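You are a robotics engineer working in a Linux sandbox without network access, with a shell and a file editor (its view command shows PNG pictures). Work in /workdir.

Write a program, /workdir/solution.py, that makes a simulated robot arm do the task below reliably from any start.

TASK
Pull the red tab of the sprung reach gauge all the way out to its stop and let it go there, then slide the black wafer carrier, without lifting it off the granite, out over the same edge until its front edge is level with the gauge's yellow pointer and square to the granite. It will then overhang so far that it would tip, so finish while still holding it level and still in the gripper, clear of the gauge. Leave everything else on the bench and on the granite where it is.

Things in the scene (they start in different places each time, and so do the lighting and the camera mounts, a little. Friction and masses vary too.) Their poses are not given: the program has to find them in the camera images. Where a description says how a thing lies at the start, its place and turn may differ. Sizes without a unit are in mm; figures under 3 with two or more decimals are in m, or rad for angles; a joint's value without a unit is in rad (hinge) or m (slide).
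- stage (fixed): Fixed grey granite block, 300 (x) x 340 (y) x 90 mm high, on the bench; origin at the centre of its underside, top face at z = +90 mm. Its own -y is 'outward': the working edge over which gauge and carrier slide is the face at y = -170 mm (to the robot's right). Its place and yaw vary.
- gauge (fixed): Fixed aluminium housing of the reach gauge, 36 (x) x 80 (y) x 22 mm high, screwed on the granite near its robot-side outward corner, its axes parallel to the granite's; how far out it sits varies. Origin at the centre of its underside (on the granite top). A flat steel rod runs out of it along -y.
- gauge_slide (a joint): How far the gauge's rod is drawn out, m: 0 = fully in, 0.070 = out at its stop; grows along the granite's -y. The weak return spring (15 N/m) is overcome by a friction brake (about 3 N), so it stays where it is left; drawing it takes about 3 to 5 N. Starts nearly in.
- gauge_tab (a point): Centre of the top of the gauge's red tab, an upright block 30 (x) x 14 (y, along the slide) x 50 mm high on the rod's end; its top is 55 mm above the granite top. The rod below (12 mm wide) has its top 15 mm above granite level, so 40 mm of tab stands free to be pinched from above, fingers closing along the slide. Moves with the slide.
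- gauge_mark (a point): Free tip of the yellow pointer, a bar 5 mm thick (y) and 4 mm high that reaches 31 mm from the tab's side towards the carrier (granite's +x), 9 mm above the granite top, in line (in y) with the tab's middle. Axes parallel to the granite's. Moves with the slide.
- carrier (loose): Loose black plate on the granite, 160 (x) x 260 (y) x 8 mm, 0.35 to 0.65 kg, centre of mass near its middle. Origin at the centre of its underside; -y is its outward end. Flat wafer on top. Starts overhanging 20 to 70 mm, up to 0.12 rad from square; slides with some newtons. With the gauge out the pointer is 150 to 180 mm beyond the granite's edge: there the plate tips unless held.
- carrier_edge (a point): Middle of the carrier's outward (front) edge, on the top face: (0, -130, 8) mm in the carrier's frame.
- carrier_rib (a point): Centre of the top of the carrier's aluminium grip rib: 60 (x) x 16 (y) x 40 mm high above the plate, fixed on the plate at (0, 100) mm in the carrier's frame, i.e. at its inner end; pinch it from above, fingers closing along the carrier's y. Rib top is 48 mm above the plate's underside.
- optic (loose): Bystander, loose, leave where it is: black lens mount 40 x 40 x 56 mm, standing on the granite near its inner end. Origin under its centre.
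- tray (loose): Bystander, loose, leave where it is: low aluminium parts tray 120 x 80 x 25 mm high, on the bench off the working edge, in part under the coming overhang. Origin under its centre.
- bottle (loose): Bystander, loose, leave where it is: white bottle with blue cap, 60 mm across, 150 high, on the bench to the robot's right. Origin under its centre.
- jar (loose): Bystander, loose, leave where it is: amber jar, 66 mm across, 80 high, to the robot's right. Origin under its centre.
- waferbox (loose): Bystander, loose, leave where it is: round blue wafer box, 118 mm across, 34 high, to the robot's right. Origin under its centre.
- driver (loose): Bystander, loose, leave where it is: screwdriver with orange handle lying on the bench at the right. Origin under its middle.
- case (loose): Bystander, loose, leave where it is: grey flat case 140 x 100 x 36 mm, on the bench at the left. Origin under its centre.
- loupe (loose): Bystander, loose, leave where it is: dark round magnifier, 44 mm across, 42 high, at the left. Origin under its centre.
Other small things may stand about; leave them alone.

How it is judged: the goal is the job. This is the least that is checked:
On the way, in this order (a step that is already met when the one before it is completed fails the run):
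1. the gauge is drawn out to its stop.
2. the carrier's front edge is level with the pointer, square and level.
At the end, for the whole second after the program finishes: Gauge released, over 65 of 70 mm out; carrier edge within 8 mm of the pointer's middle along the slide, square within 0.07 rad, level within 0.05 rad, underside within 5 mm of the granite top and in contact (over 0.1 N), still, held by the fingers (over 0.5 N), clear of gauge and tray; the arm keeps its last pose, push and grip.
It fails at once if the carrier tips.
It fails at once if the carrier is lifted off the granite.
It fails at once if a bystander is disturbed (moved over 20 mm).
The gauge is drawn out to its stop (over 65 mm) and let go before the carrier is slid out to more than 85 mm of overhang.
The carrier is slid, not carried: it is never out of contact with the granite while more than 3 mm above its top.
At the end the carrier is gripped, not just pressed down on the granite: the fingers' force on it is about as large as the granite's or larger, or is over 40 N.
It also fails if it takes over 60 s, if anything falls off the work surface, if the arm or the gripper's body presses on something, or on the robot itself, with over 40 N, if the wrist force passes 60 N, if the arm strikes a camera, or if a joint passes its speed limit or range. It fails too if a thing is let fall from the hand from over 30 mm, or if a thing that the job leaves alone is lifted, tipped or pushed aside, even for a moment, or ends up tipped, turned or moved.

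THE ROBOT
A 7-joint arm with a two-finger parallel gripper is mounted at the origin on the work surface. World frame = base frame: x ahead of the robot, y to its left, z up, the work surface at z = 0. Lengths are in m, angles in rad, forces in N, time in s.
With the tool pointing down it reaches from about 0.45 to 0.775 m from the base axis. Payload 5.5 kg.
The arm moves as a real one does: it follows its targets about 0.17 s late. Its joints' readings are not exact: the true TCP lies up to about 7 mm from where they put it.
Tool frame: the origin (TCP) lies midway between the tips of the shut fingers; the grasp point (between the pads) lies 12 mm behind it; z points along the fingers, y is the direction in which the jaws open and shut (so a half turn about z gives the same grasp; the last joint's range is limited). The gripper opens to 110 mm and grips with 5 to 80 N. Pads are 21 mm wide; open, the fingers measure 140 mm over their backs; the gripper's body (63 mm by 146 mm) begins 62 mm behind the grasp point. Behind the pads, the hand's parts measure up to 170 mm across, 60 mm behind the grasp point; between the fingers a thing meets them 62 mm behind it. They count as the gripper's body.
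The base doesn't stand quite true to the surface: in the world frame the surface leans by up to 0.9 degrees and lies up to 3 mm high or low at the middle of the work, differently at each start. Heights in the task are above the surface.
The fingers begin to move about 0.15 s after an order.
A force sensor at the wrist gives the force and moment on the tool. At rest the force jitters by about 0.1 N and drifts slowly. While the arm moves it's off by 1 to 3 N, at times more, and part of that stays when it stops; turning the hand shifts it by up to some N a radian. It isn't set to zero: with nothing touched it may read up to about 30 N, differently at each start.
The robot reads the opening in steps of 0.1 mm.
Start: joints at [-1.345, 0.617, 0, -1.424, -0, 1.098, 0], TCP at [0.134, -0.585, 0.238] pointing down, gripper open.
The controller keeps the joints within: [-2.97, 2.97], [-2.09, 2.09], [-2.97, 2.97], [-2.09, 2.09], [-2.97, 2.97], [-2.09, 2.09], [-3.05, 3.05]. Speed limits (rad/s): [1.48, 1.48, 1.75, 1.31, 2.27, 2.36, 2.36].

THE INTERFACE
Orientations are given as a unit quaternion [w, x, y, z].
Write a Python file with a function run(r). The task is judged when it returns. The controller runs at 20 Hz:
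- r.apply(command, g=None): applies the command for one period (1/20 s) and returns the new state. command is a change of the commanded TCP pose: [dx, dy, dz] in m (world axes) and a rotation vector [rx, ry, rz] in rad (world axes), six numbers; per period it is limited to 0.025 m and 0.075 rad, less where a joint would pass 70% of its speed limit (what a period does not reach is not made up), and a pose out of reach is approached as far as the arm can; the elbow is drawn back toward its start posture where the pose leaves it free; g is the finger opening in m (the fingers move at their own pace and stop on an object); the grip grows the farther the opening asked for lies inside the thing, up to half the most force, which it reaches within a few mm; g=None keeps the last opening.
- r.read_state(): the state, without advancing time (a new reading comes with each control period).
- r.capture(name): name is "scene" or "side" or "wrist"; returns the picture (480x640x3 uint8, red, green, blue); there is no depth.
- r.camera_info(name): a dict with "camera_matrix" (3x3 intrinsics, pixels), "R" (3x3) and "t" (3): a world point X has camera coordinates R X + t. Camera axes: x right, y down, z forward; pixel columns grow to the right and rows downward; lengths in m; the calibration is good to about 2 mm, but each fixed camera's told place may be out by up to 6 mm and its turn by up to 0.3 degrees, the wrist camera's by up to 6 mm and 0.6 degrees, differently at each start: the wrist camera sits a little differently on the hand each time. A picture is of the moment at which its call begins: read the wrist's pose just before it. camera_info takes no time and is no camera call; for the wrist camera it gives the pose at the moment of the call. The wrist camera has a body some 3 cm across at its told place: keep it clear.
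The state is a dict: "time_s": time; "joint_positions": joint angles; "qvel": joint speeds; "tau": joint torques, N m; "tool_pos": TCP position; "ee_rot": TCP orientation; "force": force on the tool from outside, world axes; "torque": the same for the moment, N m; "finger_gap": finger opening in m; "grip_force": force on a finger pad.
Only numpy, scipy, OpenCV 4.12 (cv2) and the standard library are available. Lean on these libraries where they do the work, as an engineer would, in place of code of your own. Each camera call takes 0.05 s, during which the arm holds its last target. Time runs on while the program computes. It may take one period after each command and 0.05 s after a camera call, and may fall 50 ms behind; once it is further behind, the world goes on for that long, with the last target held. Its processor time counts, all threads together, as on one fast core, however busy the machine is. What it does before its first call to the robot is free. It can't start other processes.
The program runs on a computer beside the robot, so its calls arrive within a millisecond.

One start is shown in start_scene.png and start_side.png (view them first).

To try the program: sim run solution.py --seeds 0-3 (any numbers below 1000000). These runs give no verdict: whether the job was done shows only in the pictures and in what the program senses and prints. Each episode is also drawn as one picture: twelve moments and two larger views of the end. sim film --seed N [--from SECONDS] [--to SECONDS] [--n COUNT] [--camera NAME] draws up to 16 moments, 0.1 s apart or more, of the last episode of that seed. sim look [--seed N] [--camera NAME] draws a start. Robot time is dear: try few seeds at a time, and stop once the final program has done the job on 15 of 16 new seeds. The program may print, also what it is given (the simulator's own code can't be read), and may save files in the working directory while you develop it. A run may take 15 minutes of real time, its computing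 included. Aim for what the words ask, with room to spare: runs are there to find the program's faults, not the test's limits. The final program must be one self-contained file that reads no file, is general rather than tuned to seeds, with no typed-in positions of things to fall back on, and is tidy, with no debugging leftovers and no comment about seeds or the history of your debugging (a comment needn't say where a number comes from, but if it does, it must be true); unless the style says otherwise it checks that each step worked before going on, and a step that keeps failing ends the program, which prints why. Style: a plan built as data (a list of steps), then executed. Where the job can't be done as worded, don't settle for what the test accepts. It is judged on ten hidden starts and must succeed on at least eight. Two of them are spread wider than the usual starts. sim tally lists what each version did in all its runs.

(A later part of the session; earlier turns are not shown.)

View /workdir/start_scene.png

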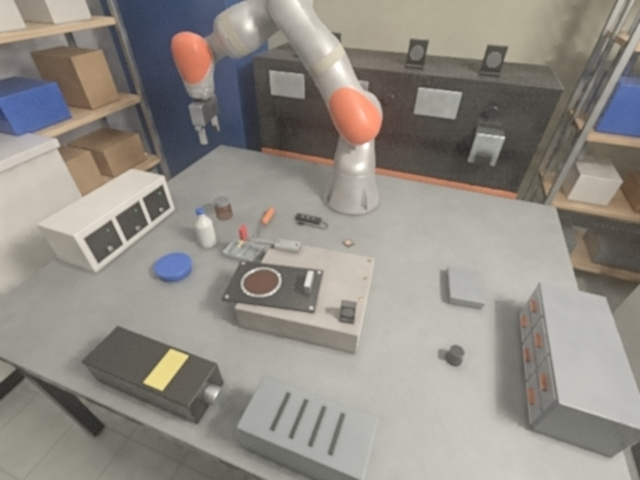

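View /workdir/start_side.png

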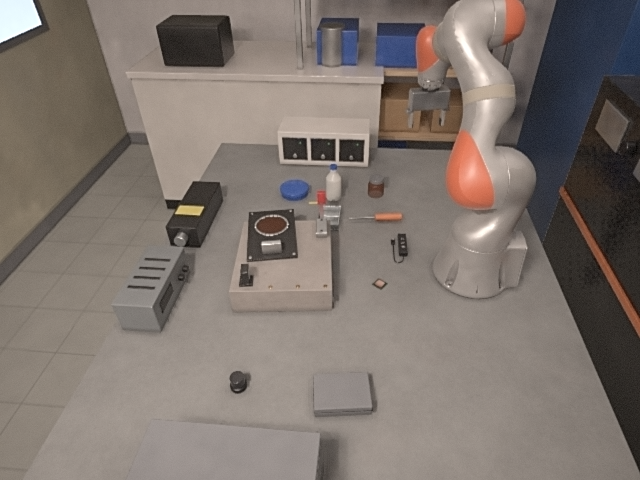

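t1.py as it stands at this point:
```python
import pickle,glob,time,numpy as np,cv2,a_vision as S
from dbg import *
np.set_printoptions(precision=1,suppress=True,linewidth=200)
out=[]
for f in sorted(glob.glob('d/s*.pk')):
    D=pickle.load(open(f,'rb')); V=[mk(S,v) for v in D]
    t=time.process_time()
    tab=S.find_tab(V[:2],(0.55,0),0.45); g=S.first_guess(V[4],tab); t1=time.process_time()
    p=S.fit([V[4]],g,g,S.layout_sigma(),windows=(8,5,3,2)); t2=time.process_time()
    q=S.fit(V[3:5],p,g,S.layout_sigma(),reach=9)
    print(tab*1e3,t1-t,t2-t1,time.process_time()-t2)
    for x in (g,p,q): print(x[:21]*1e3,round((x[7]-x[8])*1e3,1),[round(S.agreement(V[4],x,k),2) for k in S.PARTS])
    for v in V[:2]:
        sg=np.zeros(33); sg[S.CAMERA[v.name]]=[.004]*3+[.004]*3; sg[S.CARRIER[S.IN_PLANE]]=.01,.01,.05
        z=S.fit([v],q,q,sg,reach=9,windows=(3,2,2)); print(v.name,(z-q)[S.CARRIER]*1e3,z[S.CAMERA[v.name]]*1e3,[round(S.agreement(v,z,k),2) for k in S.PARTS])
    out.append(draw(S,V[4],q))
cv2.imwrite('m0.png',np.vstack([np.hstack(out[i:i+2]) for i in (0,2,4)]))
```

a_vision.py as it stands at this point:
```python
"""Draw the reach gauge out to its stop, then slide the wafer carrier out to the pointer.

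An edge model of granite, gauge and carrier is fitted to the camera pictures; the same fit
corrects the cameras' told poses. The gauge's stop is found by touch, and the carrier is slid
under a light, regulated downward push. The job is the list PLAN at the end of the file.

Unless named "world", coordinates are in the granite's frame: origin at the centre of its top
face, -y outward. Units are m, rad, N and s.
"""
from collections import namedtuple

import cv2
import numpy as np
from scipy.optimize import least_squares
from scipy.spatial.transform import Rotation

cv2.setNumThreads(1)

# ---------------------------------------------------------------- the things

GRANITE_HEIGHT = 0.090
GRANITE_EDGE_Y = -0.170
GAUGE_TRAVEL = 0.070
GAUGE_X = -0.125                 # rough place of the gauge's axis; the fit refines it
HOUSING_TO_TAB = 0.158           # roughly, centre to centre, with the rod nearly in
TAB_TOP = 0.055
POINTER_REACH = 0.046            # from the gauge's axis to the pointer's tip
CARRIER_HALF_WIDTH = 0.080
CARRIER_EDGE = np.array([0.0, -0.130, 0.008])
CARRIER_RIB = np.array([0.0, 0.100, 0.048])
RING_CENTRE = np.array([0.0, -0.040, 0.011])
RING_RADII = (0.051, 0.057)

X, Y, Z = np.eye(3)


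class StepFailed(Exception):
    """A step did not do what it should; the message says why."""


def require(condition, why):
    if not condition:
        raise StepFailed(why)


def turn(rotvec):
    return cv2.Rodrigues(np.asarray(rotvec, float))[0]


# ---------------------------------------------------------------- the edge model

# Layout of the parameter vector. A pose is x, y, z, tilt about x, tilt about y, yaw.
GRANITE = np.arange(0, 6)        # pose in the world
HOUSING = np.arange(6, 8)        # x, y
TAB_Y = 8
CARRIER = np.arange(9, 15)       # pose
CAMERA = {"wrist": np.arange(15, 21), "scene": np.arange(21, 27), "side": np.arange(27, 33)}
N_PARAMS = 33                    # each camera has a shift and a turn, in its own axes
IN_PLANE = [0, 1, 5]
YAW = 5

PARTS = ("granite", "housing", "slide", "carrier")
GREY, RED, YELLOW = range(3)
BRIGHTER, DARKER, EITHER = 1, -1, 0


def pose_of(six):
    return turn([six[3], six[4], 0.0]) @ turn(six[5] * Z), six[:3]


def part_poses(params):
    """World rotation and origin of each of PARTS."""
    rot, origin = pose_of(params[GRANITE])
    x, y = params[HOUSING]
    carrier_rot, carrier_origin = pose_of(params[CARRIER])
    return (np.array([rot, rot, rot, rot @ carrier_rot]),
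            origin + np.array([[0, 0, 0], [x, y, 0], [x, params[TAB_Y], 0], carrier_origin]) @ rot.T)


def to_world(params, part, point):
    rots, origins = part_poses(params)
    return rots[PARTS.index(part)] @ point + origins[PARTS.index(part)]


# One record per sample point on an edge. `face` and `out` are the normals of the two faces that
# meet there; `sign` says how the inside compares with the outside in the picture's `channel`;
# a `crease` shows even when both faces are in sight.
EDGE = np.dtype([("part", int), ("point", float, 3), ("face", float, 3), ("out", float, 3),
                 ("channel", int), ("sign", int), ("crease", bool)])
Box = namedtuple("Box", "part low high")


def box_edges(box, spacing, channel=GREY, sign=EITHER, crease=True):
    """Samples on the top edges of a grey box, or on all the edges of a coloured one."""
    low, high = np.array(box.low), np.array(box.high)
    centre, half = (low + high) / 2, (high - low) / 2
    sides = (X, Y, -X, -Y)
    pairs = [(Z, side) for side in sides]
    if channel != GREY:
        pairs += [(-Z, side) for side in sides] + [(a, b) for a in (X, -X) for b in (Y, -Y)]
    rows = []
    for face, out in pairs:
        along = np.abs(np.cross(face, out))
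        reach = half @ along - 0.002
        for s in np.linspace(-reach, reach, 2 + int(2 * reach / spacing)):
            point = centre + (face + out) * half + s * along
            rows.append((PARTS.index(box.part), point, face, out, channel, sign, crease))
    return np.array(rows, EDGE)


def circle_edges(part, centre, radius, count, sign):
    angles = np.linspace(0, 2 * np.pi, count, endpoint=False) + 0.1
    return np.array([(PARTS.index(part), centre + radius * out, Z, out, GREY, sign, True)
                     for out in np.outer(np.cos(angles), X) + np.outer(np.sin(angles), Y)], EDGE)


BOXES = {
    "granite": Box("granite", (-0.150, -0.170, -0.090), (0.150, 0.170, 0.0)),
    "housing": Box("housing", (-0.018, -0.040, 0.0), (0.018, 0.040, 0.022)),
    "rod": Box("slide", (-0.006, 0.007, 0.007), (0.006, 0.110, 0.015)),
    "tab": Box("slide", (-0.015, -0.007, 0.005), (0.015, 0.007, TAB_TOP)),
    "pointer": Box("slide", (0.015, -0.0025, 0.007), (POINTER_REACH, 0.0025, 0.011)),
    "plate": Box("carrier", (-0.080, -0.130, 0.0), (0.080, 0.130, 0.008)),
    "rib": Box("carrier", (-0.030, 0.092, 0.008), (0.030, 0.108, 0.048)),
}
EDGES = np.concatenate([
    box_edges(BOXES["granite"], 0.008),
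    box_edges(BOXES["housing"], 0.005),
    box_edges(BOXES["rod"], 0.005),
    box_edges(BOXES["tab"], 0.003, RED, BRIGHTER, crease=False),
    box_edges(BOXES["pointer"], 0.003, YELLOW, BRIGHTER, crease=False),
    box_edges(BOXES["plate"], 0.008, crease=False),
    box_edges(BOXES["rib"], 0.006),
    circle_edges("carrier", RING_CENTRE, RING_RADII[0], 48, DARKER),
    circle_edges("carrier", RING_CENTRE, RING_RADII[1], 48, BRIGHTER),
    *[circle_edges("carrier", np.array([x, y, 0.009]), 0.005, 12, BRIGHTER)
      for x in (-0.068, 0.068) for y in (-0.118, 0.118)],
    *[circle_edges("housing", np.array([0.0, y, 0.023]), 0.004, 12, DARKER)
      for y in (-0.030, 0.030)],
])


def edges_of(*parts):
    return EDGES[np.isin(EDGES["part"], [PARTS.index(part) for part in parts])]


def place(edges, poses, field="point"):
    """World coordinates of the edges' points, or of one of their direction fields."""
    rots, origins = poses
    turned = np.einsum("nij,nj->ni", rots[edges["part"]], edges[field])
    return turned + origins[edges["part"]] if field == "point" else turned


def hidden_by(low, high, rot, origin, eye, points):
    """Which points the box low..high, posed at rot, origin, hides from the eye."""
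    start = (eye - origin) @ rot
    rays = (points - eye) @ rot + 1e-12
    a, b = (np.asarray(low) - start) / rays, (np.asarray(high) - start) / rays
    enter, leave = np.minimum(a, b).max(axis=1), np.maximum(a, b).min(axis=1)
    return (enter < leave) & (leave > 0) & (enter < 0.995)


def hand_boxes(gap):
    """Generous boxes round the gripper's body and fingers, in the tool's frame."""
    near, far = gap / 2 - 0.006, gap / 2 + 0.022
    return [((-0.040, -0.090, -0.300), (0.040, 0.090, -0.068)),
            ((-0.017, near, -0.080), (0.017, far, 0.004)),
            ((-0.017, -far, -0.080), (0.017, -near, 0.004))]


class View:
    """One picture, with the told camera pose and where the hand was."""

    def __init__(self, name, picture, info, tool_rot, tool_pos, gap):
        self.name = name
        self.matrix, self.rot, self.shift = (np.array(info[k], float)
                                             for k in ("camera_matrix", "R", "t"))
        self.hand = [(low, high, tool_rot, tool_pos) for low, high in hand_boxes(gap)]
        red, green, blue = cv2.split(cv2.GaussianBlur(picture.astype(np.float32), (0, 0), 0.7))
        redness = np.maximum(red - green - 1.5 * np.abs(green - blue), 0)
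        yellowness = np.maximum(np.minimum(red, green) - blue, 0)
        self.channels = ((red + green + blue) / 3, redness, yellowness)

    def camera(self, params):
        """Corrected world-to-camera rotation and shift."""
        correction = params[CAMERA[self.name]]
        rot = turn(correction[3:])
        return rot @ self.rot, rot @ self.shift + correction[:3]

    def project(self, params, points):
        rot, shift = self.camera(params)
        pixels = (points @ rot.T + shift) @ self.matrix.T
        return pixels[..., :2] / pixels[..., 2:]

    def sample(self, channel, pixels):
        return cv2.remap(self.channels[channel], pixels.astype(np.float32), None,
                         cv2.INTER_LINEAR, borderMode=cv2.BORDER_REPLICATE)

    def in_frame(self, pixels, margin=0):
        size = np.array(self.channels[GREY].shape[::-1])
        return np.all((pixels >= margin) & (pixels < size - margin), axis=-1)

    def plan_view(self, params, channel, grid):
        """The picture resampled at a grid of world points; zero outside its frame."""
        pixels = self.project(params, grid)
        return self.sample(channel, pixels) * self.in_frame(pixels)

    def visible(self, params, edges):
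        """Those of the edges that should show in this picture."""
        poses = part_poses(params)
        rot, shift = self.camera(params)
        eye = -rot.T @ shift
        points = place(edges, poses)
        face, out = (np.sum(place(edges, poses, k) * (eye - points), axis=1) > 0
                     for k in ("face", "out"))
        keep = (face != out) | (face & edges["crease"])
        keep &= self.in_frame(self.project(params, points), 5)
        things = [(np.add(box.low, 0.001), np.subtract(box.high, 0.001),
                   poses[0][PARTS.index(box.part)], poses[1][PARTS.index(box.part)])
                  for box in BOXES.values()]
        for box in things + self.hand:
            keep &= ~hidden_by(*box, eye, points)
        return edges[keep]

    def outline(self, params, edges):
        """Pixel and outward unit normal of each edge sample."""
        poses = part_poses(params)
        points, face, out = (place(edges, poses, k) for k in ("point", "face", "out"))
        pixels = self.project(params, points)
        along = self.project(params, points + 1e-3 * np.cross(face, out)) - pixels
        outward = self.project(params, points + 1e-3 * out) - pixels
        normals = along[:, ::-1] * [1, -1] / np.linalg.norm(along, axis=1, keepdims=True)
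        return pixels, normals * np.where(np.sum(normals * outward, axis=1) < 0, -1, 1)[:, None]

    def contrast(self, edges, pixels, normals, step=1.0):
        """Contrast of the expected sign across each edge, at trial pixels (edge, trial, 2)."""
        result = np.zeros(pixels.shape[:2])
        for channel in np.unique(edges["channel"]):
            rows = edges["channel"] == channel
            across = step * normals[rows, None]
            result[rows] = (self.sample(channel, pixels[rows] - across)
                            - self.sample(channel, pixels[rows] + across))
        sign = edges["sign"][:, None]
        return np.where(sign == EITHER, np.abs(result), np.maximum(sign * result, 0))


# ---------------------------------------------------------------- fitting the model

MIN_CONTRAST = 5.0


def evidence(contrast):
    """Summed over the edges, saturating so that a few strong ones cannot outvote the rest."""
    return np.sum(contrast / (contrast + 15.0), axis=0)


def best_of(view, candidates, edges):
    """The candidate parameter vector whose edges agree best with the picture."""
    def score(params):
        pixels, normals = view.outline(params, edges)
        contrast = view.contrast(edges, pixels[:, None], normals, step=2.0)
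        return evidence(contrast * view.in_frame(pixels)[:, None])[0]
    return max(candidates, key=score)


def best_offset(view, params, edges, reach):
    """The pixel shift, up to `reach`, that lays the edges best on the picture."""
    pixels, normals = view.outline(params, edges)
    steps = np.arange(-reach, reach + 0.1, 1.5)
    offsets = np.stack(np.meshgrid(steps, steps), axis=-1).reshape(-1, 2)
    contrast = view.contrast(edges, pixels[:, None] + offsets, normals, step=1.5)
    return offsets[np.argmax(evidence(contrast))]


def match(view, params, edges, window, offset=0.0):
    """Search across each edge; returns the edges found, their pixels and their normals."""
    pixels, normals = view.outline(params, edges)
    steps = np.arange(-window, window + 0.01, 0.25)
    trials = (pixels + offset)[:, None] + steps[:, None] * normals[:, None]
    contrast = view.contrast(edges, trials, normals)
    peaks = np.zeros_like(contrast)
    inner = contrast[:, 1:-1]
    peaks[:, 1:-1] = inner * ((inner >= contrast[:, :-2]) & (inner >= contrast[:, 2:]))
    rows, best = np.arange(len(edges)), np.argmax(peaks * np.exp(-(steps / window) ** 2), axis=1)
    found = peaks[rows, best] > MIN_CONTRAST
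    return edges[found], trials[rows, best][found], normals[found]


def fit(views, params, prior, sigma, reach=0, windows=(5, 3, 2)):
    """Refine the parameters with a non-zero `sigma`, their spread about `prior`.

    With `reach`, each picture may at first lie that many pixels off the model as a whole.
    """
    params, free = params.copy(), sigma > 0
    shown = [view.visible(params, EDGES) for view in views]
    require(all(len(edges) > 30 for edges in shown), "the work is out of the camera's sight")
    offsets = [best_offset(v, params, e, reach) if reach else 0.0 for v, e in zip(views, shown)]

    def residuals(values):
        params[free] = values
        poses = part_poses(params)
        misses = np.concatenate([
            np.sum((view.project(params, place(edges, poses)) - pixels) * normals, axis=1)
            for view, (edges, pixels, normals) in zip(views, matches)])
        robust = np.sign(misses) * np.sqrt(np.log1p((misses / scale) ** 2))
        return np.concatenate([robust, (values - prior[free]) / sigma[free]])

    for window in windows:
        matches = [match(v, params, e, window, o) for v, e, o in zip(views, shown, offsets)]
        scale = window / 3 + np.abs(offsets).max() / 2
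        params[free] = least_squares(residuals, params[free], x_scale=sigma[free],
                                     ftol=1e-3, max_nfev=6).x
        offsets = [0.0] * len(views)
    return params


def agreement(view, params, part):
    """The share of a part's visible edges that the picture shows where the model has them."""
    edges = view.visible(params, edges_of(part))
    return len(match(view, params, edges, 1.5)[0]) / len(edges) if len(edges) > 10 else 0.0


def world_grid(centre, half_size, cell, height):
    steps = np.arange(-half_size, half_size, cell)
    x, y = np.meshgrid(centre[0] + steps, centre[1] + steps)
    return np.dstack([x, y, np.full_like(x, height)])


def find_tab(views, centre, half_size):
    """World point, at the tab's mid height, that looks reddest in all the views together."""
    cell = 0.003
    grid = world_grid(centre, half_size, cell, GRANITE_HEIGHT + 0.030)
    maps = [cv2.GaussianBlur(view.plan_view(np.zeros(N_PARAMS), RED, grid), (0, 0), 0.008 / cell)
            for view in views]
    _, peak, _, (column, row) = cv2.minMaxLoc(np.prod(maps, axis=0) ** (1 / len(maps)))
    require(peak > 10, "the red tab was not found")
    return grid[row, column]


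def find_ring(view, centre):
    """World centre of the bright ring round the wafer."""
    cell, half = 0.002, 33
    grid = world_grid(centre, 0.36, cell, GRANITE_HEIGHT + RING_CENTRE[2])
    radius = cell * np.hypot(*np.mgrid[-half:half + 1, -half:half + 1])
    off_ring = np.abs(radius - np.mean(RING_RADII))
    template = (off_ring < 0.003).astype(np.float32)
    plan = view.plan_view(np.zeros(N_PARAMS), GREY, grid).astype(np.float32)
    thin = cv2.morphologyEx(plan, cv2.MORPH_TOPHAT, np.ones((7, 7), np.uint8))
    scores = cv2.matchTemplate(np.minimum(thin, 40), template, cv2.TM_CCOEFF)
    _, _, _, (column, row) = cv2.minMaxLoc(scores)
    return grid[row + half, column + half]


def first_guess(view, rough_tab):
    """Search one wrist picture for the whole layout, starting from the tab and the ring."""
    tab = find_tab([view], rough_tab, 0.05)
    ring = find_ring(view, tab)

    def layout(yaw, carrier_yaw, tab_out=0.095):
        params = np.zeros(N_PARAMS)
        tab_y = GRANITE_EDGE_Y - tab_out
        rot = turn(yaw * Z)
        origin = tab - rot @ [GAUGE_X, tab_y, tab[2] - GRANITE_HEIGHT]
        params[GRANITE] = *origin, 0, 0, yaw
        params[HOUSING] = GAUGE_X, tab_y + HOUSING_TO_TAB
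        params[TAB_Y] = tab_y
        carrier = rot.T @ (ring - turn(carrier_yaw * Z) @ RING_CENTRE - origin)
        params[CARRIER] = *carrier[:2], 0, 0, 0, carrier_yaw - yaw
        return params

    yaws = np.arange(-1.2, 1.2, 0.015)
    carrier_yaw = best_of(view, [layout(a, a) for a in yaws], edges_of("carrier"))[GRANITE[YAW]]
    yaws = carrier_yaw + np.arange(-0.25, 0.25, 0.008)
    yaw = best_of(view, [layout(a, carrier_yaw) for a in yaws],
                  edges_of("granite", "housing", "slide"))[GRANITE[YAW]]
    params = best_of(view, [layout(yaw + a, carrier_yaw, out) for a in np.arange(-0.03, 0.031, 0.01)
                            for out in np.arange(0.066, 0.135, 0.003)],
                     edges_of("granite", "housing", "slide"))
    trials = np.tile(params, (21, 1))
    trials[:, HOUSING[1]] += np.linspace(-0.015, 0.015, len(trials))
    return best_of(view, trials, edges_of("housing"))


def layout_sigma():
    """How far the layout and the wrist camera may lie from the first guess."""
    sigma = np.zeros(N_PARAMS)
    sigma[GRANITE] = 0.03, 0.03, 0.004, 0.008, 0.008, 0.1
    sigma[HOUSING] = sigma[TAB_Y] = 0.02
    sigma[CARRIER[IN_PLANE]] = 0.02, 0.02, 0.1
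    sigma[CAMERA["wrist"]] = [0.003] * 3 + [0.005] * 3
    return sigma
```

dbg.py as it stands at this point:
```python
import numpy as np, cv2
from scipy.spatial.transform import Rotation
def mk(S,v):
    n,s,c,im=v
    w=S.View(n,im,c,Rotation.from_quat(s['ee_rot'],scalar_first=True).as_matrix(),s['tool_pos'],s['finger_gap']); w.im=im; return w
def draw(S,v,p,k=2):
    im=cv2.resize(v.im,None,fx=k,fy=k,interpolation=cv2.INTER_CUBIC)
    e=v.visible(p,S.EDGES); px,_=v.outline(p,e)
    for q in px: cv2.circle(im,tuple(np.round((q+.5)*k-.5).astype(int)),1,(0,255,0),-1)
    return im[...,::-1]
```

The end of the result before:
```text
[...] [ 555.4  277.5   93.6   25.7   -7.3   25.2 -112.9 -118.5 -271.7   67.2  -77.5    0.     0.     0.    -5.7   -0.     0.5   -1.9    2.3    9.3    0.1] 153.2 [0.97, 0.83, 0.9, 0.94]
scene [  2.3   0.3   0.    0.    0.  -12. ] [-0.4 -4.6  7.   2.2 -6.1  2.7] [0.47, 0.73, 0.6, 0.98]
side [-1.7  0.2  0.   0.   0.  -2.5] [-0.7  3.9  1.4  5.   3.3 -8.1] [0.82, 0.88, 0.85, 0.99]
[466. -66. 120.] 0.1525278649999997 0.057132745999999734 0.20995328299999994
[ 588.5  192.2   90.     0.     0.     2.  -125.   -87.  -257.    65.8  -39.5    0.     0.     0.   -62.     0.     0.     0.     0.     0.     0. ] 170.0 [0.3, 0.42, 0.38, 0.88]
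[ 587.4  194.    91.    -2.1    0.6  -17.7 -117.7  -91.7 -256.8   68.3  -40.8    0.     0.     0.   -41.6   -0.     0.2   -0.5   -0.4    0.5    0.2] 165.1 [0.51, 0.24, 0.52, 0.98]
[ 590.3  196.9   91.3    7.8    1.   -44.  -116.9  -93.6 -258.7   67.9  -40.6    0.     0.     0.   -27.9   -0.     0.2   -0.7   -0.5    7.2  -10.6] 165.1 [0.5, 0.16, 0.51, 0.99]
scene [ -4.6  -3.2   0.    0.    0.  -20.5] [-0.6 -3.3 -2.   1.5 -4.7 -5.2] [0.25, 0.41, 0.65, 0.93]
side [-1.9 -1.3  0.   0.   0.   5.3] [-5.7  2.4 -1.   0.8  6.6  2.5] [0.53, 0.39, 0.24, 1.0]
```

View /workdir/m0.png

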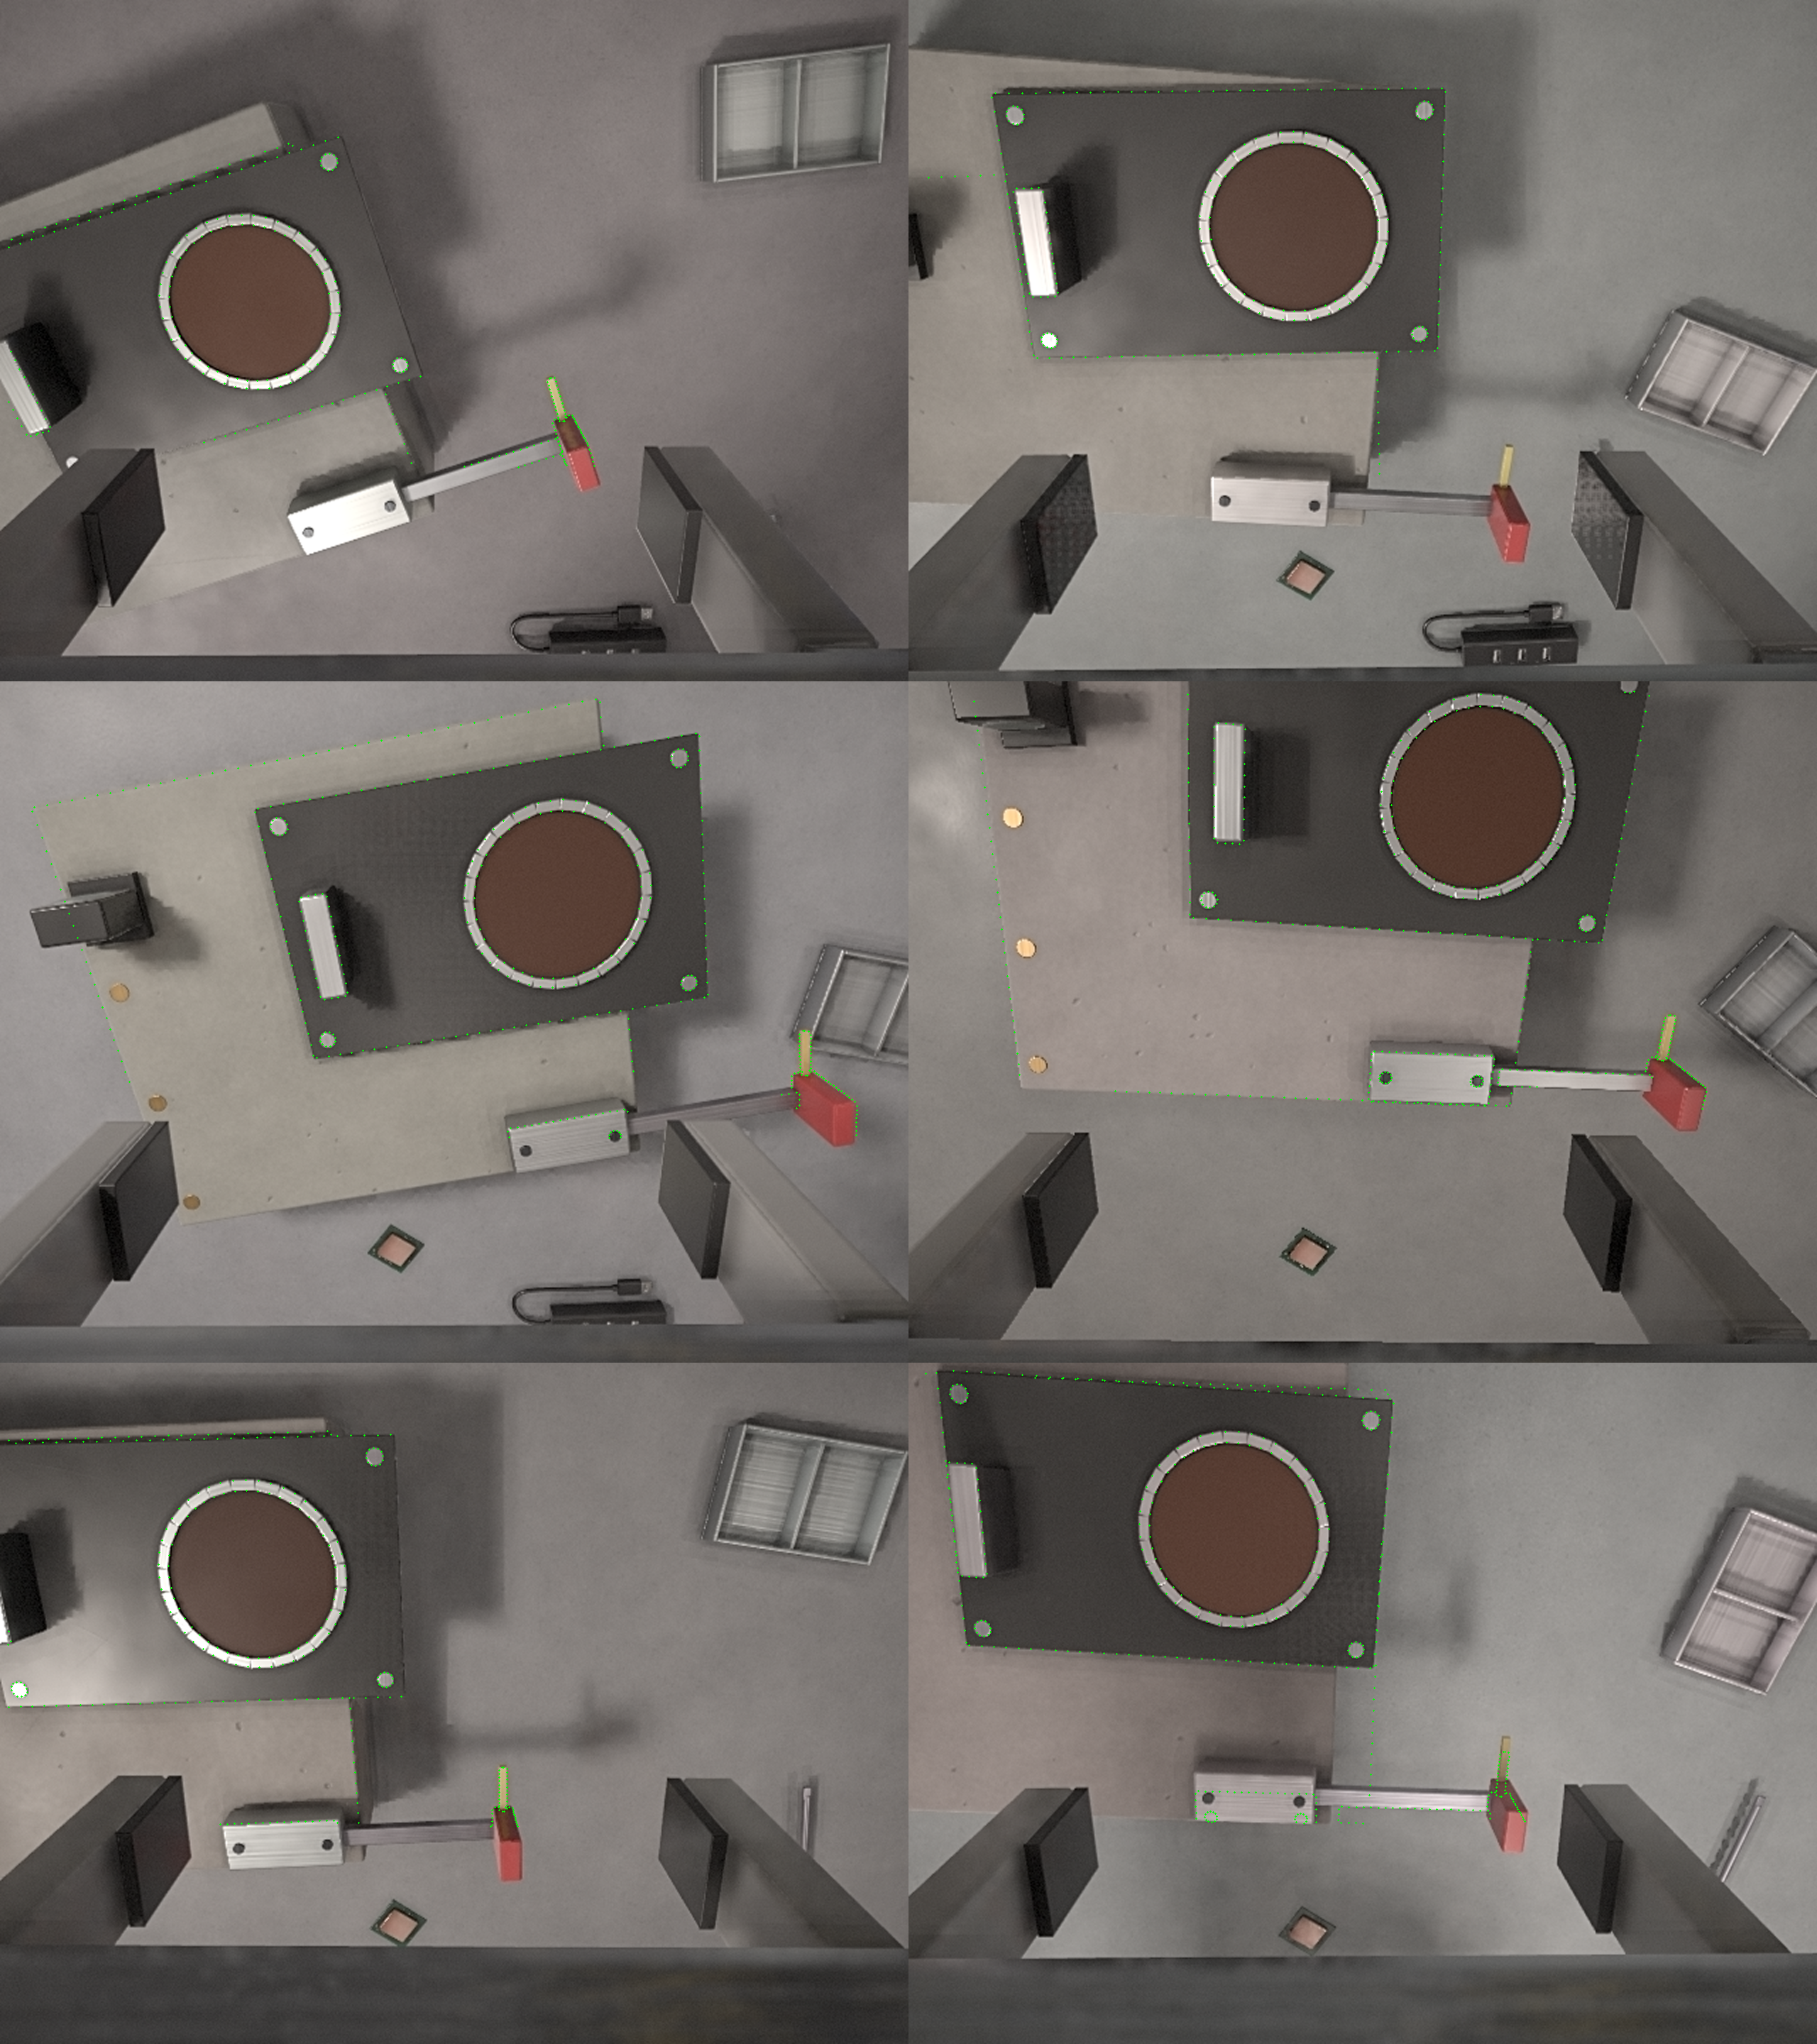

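```bash
cd /workdir; python3 - <<'E'
s=open('a_vision.py').read()
a=s.index('def evidence(');b=s.index('def match(')
s=s[:a]+'''def square_of_shifts(reach, step):
    steps = np.arange(-reach, reach + step / 2, step)
    return np.array([(x, y, 0.0) for x in steps for y in steps])


def best_shift(view, params, edges, shifts):
    """Score and value of the world shift that lays the edges best on the picture."""
    edges = view.visible(params, edges)
    if len(edges) == 0:
        return 0.0, np.zeros(3)
    _, normals = view.outline(params, edges)
    pixels = view.project(params, place(edges, part_poses(params))[:, None] + shifts)
    contrast = view.contrast(edges, pixels, normals, step=1.5)
    scores = np.sum(contrast / (contrast + 15.0), axis=0)      # saturates: many edges beat strong ones
    return scores.max(), shifts[np.argmax(scores)]


'''+s[b:]
s=s.replace('''def match(view, params, edges, window, offset=0.0):''','''def match(view, params, edges, window, shift=0.0):''')
s=s.replace('''    pixels, normals = view.outline(params, edges)
    steps = np.arange(-window, window + 0.01, 0.25)
    trials = (pixels + offset)[:, None]''','''    normals = view.normals(params, edges)
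    pixels = view.project(params, place(edges, part_poses(params)) + shift)
    steps = np.arange(-window, window + 0.01, 0.25)
    trials = pixels[:, None]''')
s=s.replace("_, normals = view.outline(params, edges)","normals = view.normals(params, edges)")
s=s.replace('''def outline(self, params, edges):
        """Pixel and outward unit normal of each edge sample."""''','''def normals(self, params, edges):
        """The edges' outward unit normals in the picture."""''').replace("return pixels, normals * np.where","return normals * np.where")
s=s.replace("each picture may at first lie that many pixels off","each picture may at first lie that far (m) off")
s=s.replace('''    offsets = [best_offset(v, params, e, reach) if reach else 0.0 for v, e in zip(views, shown)]
''','''    shifts = [best_shift(v, params, EDGES, square_of_shifts(reach, 0.002))[1] for v in views]
''').replace('''match(v, params, e, window, o) for v, e, o in zip(views, shown, offsets)]
        scale = window / 3 + np.abs(offsets).max() / 2''','''match(v, params, e, window, s) for v, e, s in zip(views, shown, shifts)]
        scale = window / 3 + 500 * np.abs(shifts).max()''').replace("offsets = [0.0] * len(views)","shifts = [0.0] * len(views)")
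s=s.replace("((-0.040, -0.090, -0.300), (0.040, 0.090, -0.068))","((-0.030, -0.090, -0.300), (0.030, 0.090, -0.076))")
a=s.index('def first_guess(');b=s.index('def layout_sigma(')
s=s[:a]+'''def first_guess(view, rough_tab):
    """Search one wrist picture for the whole layout, starting from the tab and the ring."""
    def layout(tab, yaw, ring, carrier_yaw, granite_shift=np.zeros(3)):
        rot = turn(yaw * Z)
        origin = tab - rot @ [GAUGE_X, TAB_START_Y, tab[2] - GRANITE_HEIGHT] + granite_shift
        x, y, _ = rot.T @ (tab - origin)
        carrier = rot.T @ (ring - turn(carrier_yaw * Z) @ RING_CENTRE - origin)
        params = np.zeros(N_PARAMS)
        params[GRANITE] = *origin, 0, 0, yaw
        params[HOUSING] = x, y + HOUSING_TO_TAB
        params[TAB_Y] = y
        params[CARRIER] = *carrier[:2], 0, 0, 0, carrier_yaw - yaw
        return params

    def search(make_layout, yaws, parts, shifts):
        edges = edges_of(*parts)
        results = [best_shift(view, make_layout(yaw), edges, shifts) for yaw in yaws]
        best = np.argmax([score for score, _ in results])
        return yaws[best], results[best][1]

    tab = find_tab([view], rough_tab, 0.05)
    ring = find_ring(view, tab)
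    carrier_yaw, shift = search(lambda a: layout(tab, a, ring, a), np.arange(-0.9, 0.9, 0.02),
                                ["carrier"], square_of_shifts(0.002, 0.002))
    ring = ring + shift
    yaw, shift = search(lambda a: layout(tab, a, ring, carrier_yaw),
                        carrier_yaw + np.arange(-0.24, 0.25, 0.015),
                        ["housing", "slide"], square_of_shifts(0.012, 0.002))
    tab = tab + shift
    across, along = turn(yaw * Z).T[:2]
    shifts = np.array([x * across + y * along for x in np.arange(-0.008, 0.009, 0.002)
                       for y in np.arange(-0.034, 0.035, 0.002)])
    yaw, shift = search(lambda a: layout(tab, a, ring, carrier_yaw),
                        yaw + np.arange(-0.02, 0.021, 0.01), ["granite"], shifts)
    params = layout(tab, yaw, ring, carrier_yaw, shift)
    shifts = np.outer(np.arange(-0.014, 0.015, 0.001), along)
    params[HOUSING[1]] += best_shift(view, params, edges_of("housing"), shifts)[1] @ along
    return params


'''+s[b:]
s=s.replace("GAUGE_X = -0.125                 # rough place of the gauge's axis; the fit refines it","GAUGE_X = -0.120                 # rough place of the gauge's axis on the granite\nTAB_START_Y = -0.268             # middle of the range in which the tab starts")
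open('a_vision.py','w').write(s)
E
sed -i 's/px,_=v.outline(p,e)/px=v.project(p,S.place(e,S.part_poses(p)))/' dbg.py; sed -i 's/reach=9/reach=0.012/' t1.py; python3 t1.py
```

View /workdir/m0.png

```text
[466. -57. 120.] 0.19641128699999988 0.05033832800000004 0.15779776400000012
[ 494.2  258.8   90.     0.     0.   335.  -119.9 -120.  -280.    41.2  -73.3    0.     0.     0.   -35.     0.     0.     0.     0.     0.     0. ] 160.0 [0.61, 0.66, 0.54, 0.7]
[ 491.2  255.6   92.     8.1   -8.8  347.4 -120.1 -117.7 -279.    41.8  -73.8    0.     0.     0.   -42.     0.1    0.4   -1.     2.8   -3.6   -1.2] 161.3 [0.9, 0.99, 0.94, 0.98]
[ 495.5  258.8   92.1   12.     0.5  334.6 -120.3 -118.6 -279.3   41.2  -73.9    0.     0.     0.   -40.3    0.     0.4   -1.1   -0.8    1.3  -10.8] 160.6 [0.84, 0.84, 0.92, 0.98]
scene [-0.9 -1.   0.   0.   0.  -7.3] [-7.1  5.1  1.4  0.2 -1.1  7.9] [0.53, 0.77, 0.62, 0.97]
side [ 0.3  1.5  0.   0.   0.  -4.8] [-3.7  5.9  9.8  6.5  4.5  2.7] [0.92, 0.78, 0.85, 1.0]
[418. -66. 120.] 0.19493434599999993 0.16897497500000003 0.2546927750000001
[ 562.6  190.9   90.     0.     0.   -75.  -124.  -104.  -266.    59.   -69.7    0.     0.     0.    95.     0.     0.     0.     0.     0.     0. ] 162.0 [0.77, 0.88, 0.73, 0.37]
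[ 560.   190.1   96.3    5.1  -16.   -70.5 -119.1 -104.2 -264.1   60.3  -71.2    0.     0.     0.    83.7    0.     1.1   -3.4    5.1   -3.2   -1. ] 159.8 [0.82, 0.92, 0.88, 0.91]
[ 562.2  190.2   96.3   13.4  -12.7  -83.3 -119.5 -103.9 -264.4   60.3  -71.     0.     0.     0.    84.4    0.1    1.1   -3.4    3.8   -1.8  -12.2] 160.5 [0.78, 0.89, 0.89, 0.94]
scene [-2.3  0.5  0.   0.   0.   2. ] [-6.4  2.5  1.1  5.4  3.8  9.6] [0.57, 0.81, 0.58, 1.0]
side [-0.8  0.9  0.   0.   0.  -6.8] [-4.2  3.3  6.3 -0.9  3.4 -5.9] [0.8, 0.95, 0.88, 1.0]
[ 484. -210.  120.] 0.18822655699999968 0.16972406600000012 0.3163162650000002
[ 560.7   94.6   90.     0.     0.   175.  -120.  -121.  -284.    41.6  -91.7    0.     0.     0.   -15.     0.     0.     0.     0.     0.     0. ] 163.0 [0.72, 0.78, 0.69, 0.57]
[ 556.2   92.8   92.8    2.7  -25.3  176.6 -119.1 -119.4 -281.6   43.7  -91.3    0.     0.     0.   -15.1    0.     0.5   -1.5    9.3   -1.2   -0.4] 162.2 [0.8, 0.95, 0.84, 0.95]
[ 556.2   92.6   92.7    6.5  -26.8  168.5 -119.7 -118.8 -282.5   43.9  -91.3    0.     0.     0.   -16.     0.1    0.6   -1.5    9.9   -0.7   -8.1] 163.7 [0.78, 0.93, 0.88, 0.95]
scene [-2.6 -1.2  0.   0.   0.  -1.2] [-6.2  9.5  1.9  2.4  2.2  4.9] [0.66, 0.82, 0.76, 1.0]
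side [-1.9 -1.1  0.   0.   0.  -3.1] [-7.7  2.6  6.1  3.   4.4  2. ] [0.86, 0.91, 0.83, 1.0]
[ 508. -156.  120.] 0.18901594799999977 0.040244006 0.19929591900000077
[ 635.5   92.8   90.     0.     0.   -40.  -124.  -108.9 -265.9   51.3  -82.8    0.     0.     0.   -20.     0.     0.     0.     0.     0.     0. ] 157.0 [0.86, 0.78, 0.4, 0.77]
[ 632.9   92.    91.4    0.4  -14.9  -50.8 -120.4 -109.8 -264.4   53.1  -82.2    0.     0.     0.   -11.2    0.     0.3   -0.7    5.7   -0.2   -0. ] 154.6 [0.83, 0.77, 0.95, 0.95]
[ 631.6   94.2   91.6   10.4  -22.3  -47.7 -121.9 -109.3 -265.4   52.8  -83.3    0.     0.     0.   -18.1    0.     0.3   -0.9    8.5    4.4   -1.2] 156.1 [0.79, 0.95, 0.93, 0.91]
scene [-0.1 -3.7  0.   0.   0.  -8.9] [-1.3  8.3 -9.1  1.9  4.2 -2. ] [0.95, 0.84, 0.82, 0.98]
side [-0.8  0.2  0.   0.   0.  -8.9] [-15.5   3.8   7.4   0.2   0.3  -4.7] [0.99, 0.85, 0.84, 0.98]
[442.  -6. 120.] 0.20267633399999951 0.043035859999999815 0.15815474200000068
[ 561.8  274.2   90.     0.     0.    45.  -122.  -120.  -270.    60.   -78.     0.     0.     0.   -25.     0.     0.     0.     0.     0.     0. ] 150.0 [0.72, 0.81, 0.67, 0.82]
[ 557.4  272.4   92.     9.8  -21.4   40.7 -119.8 -119.6 -271.3   61.6  -79.3    0.     0.     0.   -20.1    0.     0.4   -1.1    7.9   -4.3   -1.4] 151.7 [0.96, 0.84, 0.84, 0.9]
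[ 559.7  277.7   93.3   26.2  -12.1   38.5 -120.3 -119.8 -271.3   61.1  -79.2    0.     0.     0.   -19.3   -0.     0.6   -1.7    4.1    7.4    0.2] 151.5 [0.95, 0.8, 0.85, 0.94]
scene [-2.2 -0.2  0.   0.   0.  -1.6] [-4.5  2.5  0.7  7.4 -1.5 10.2] [0.55, 0.73, 0.7, 0.99]
side [-1.   1.2  0.   0.   0.  -0.7] [ 1.6  2.6  0.4  4.   2.  -5.3] [0.68, 0.95, 0.83, 0.99]
[466. -66. 120.] 0.2021943429999995 0.16639783100000027 0.23823052499999964
[ 610.   216.7   90.     0.     0.   -65.  -117.6 -119.  -286.    48.6  -62.8    0.     0.     0.     5.     0.     0.     0.     0.     0.     0. ] 167.0 [0.74, 0.43, 0.61, 0.8]
[ 605.8  219.2   90.6   -3.4   -7.3  -41.2 -120.9 -118.5 -284.4   50.5  -65.     0.     0.     0.   -18.7   -0.     0.2   -0.3    2.7    1.1    0.3] 166.0 [0.87, 0.97, 0.82, 0.99]
[ 609.2  219.3   90.8    6.4   -3.6  -58.  -121.2 -118.7 -285.2   50.2  -64.8    0.     0.     0.   -14.1   -0.     0.2   -0.4    1.3    3.3  -12. ] 166.5 [0.84, 0.95, 0.83, 0.99]
scene [-0.5 -0.3  0.   0.   0.  -2. ] [-2.4 -2.2  2.1  5.9 -0.2  8.2] [0.82, 0.26, 0.7, 0.93]
side [ 0.5 -0.3  0.   0.   0.  -5.2] [-5.   6.5 10.1  4.7  4.9 -8.1] [0.73, 0.95, 0.68, 1.0]
```

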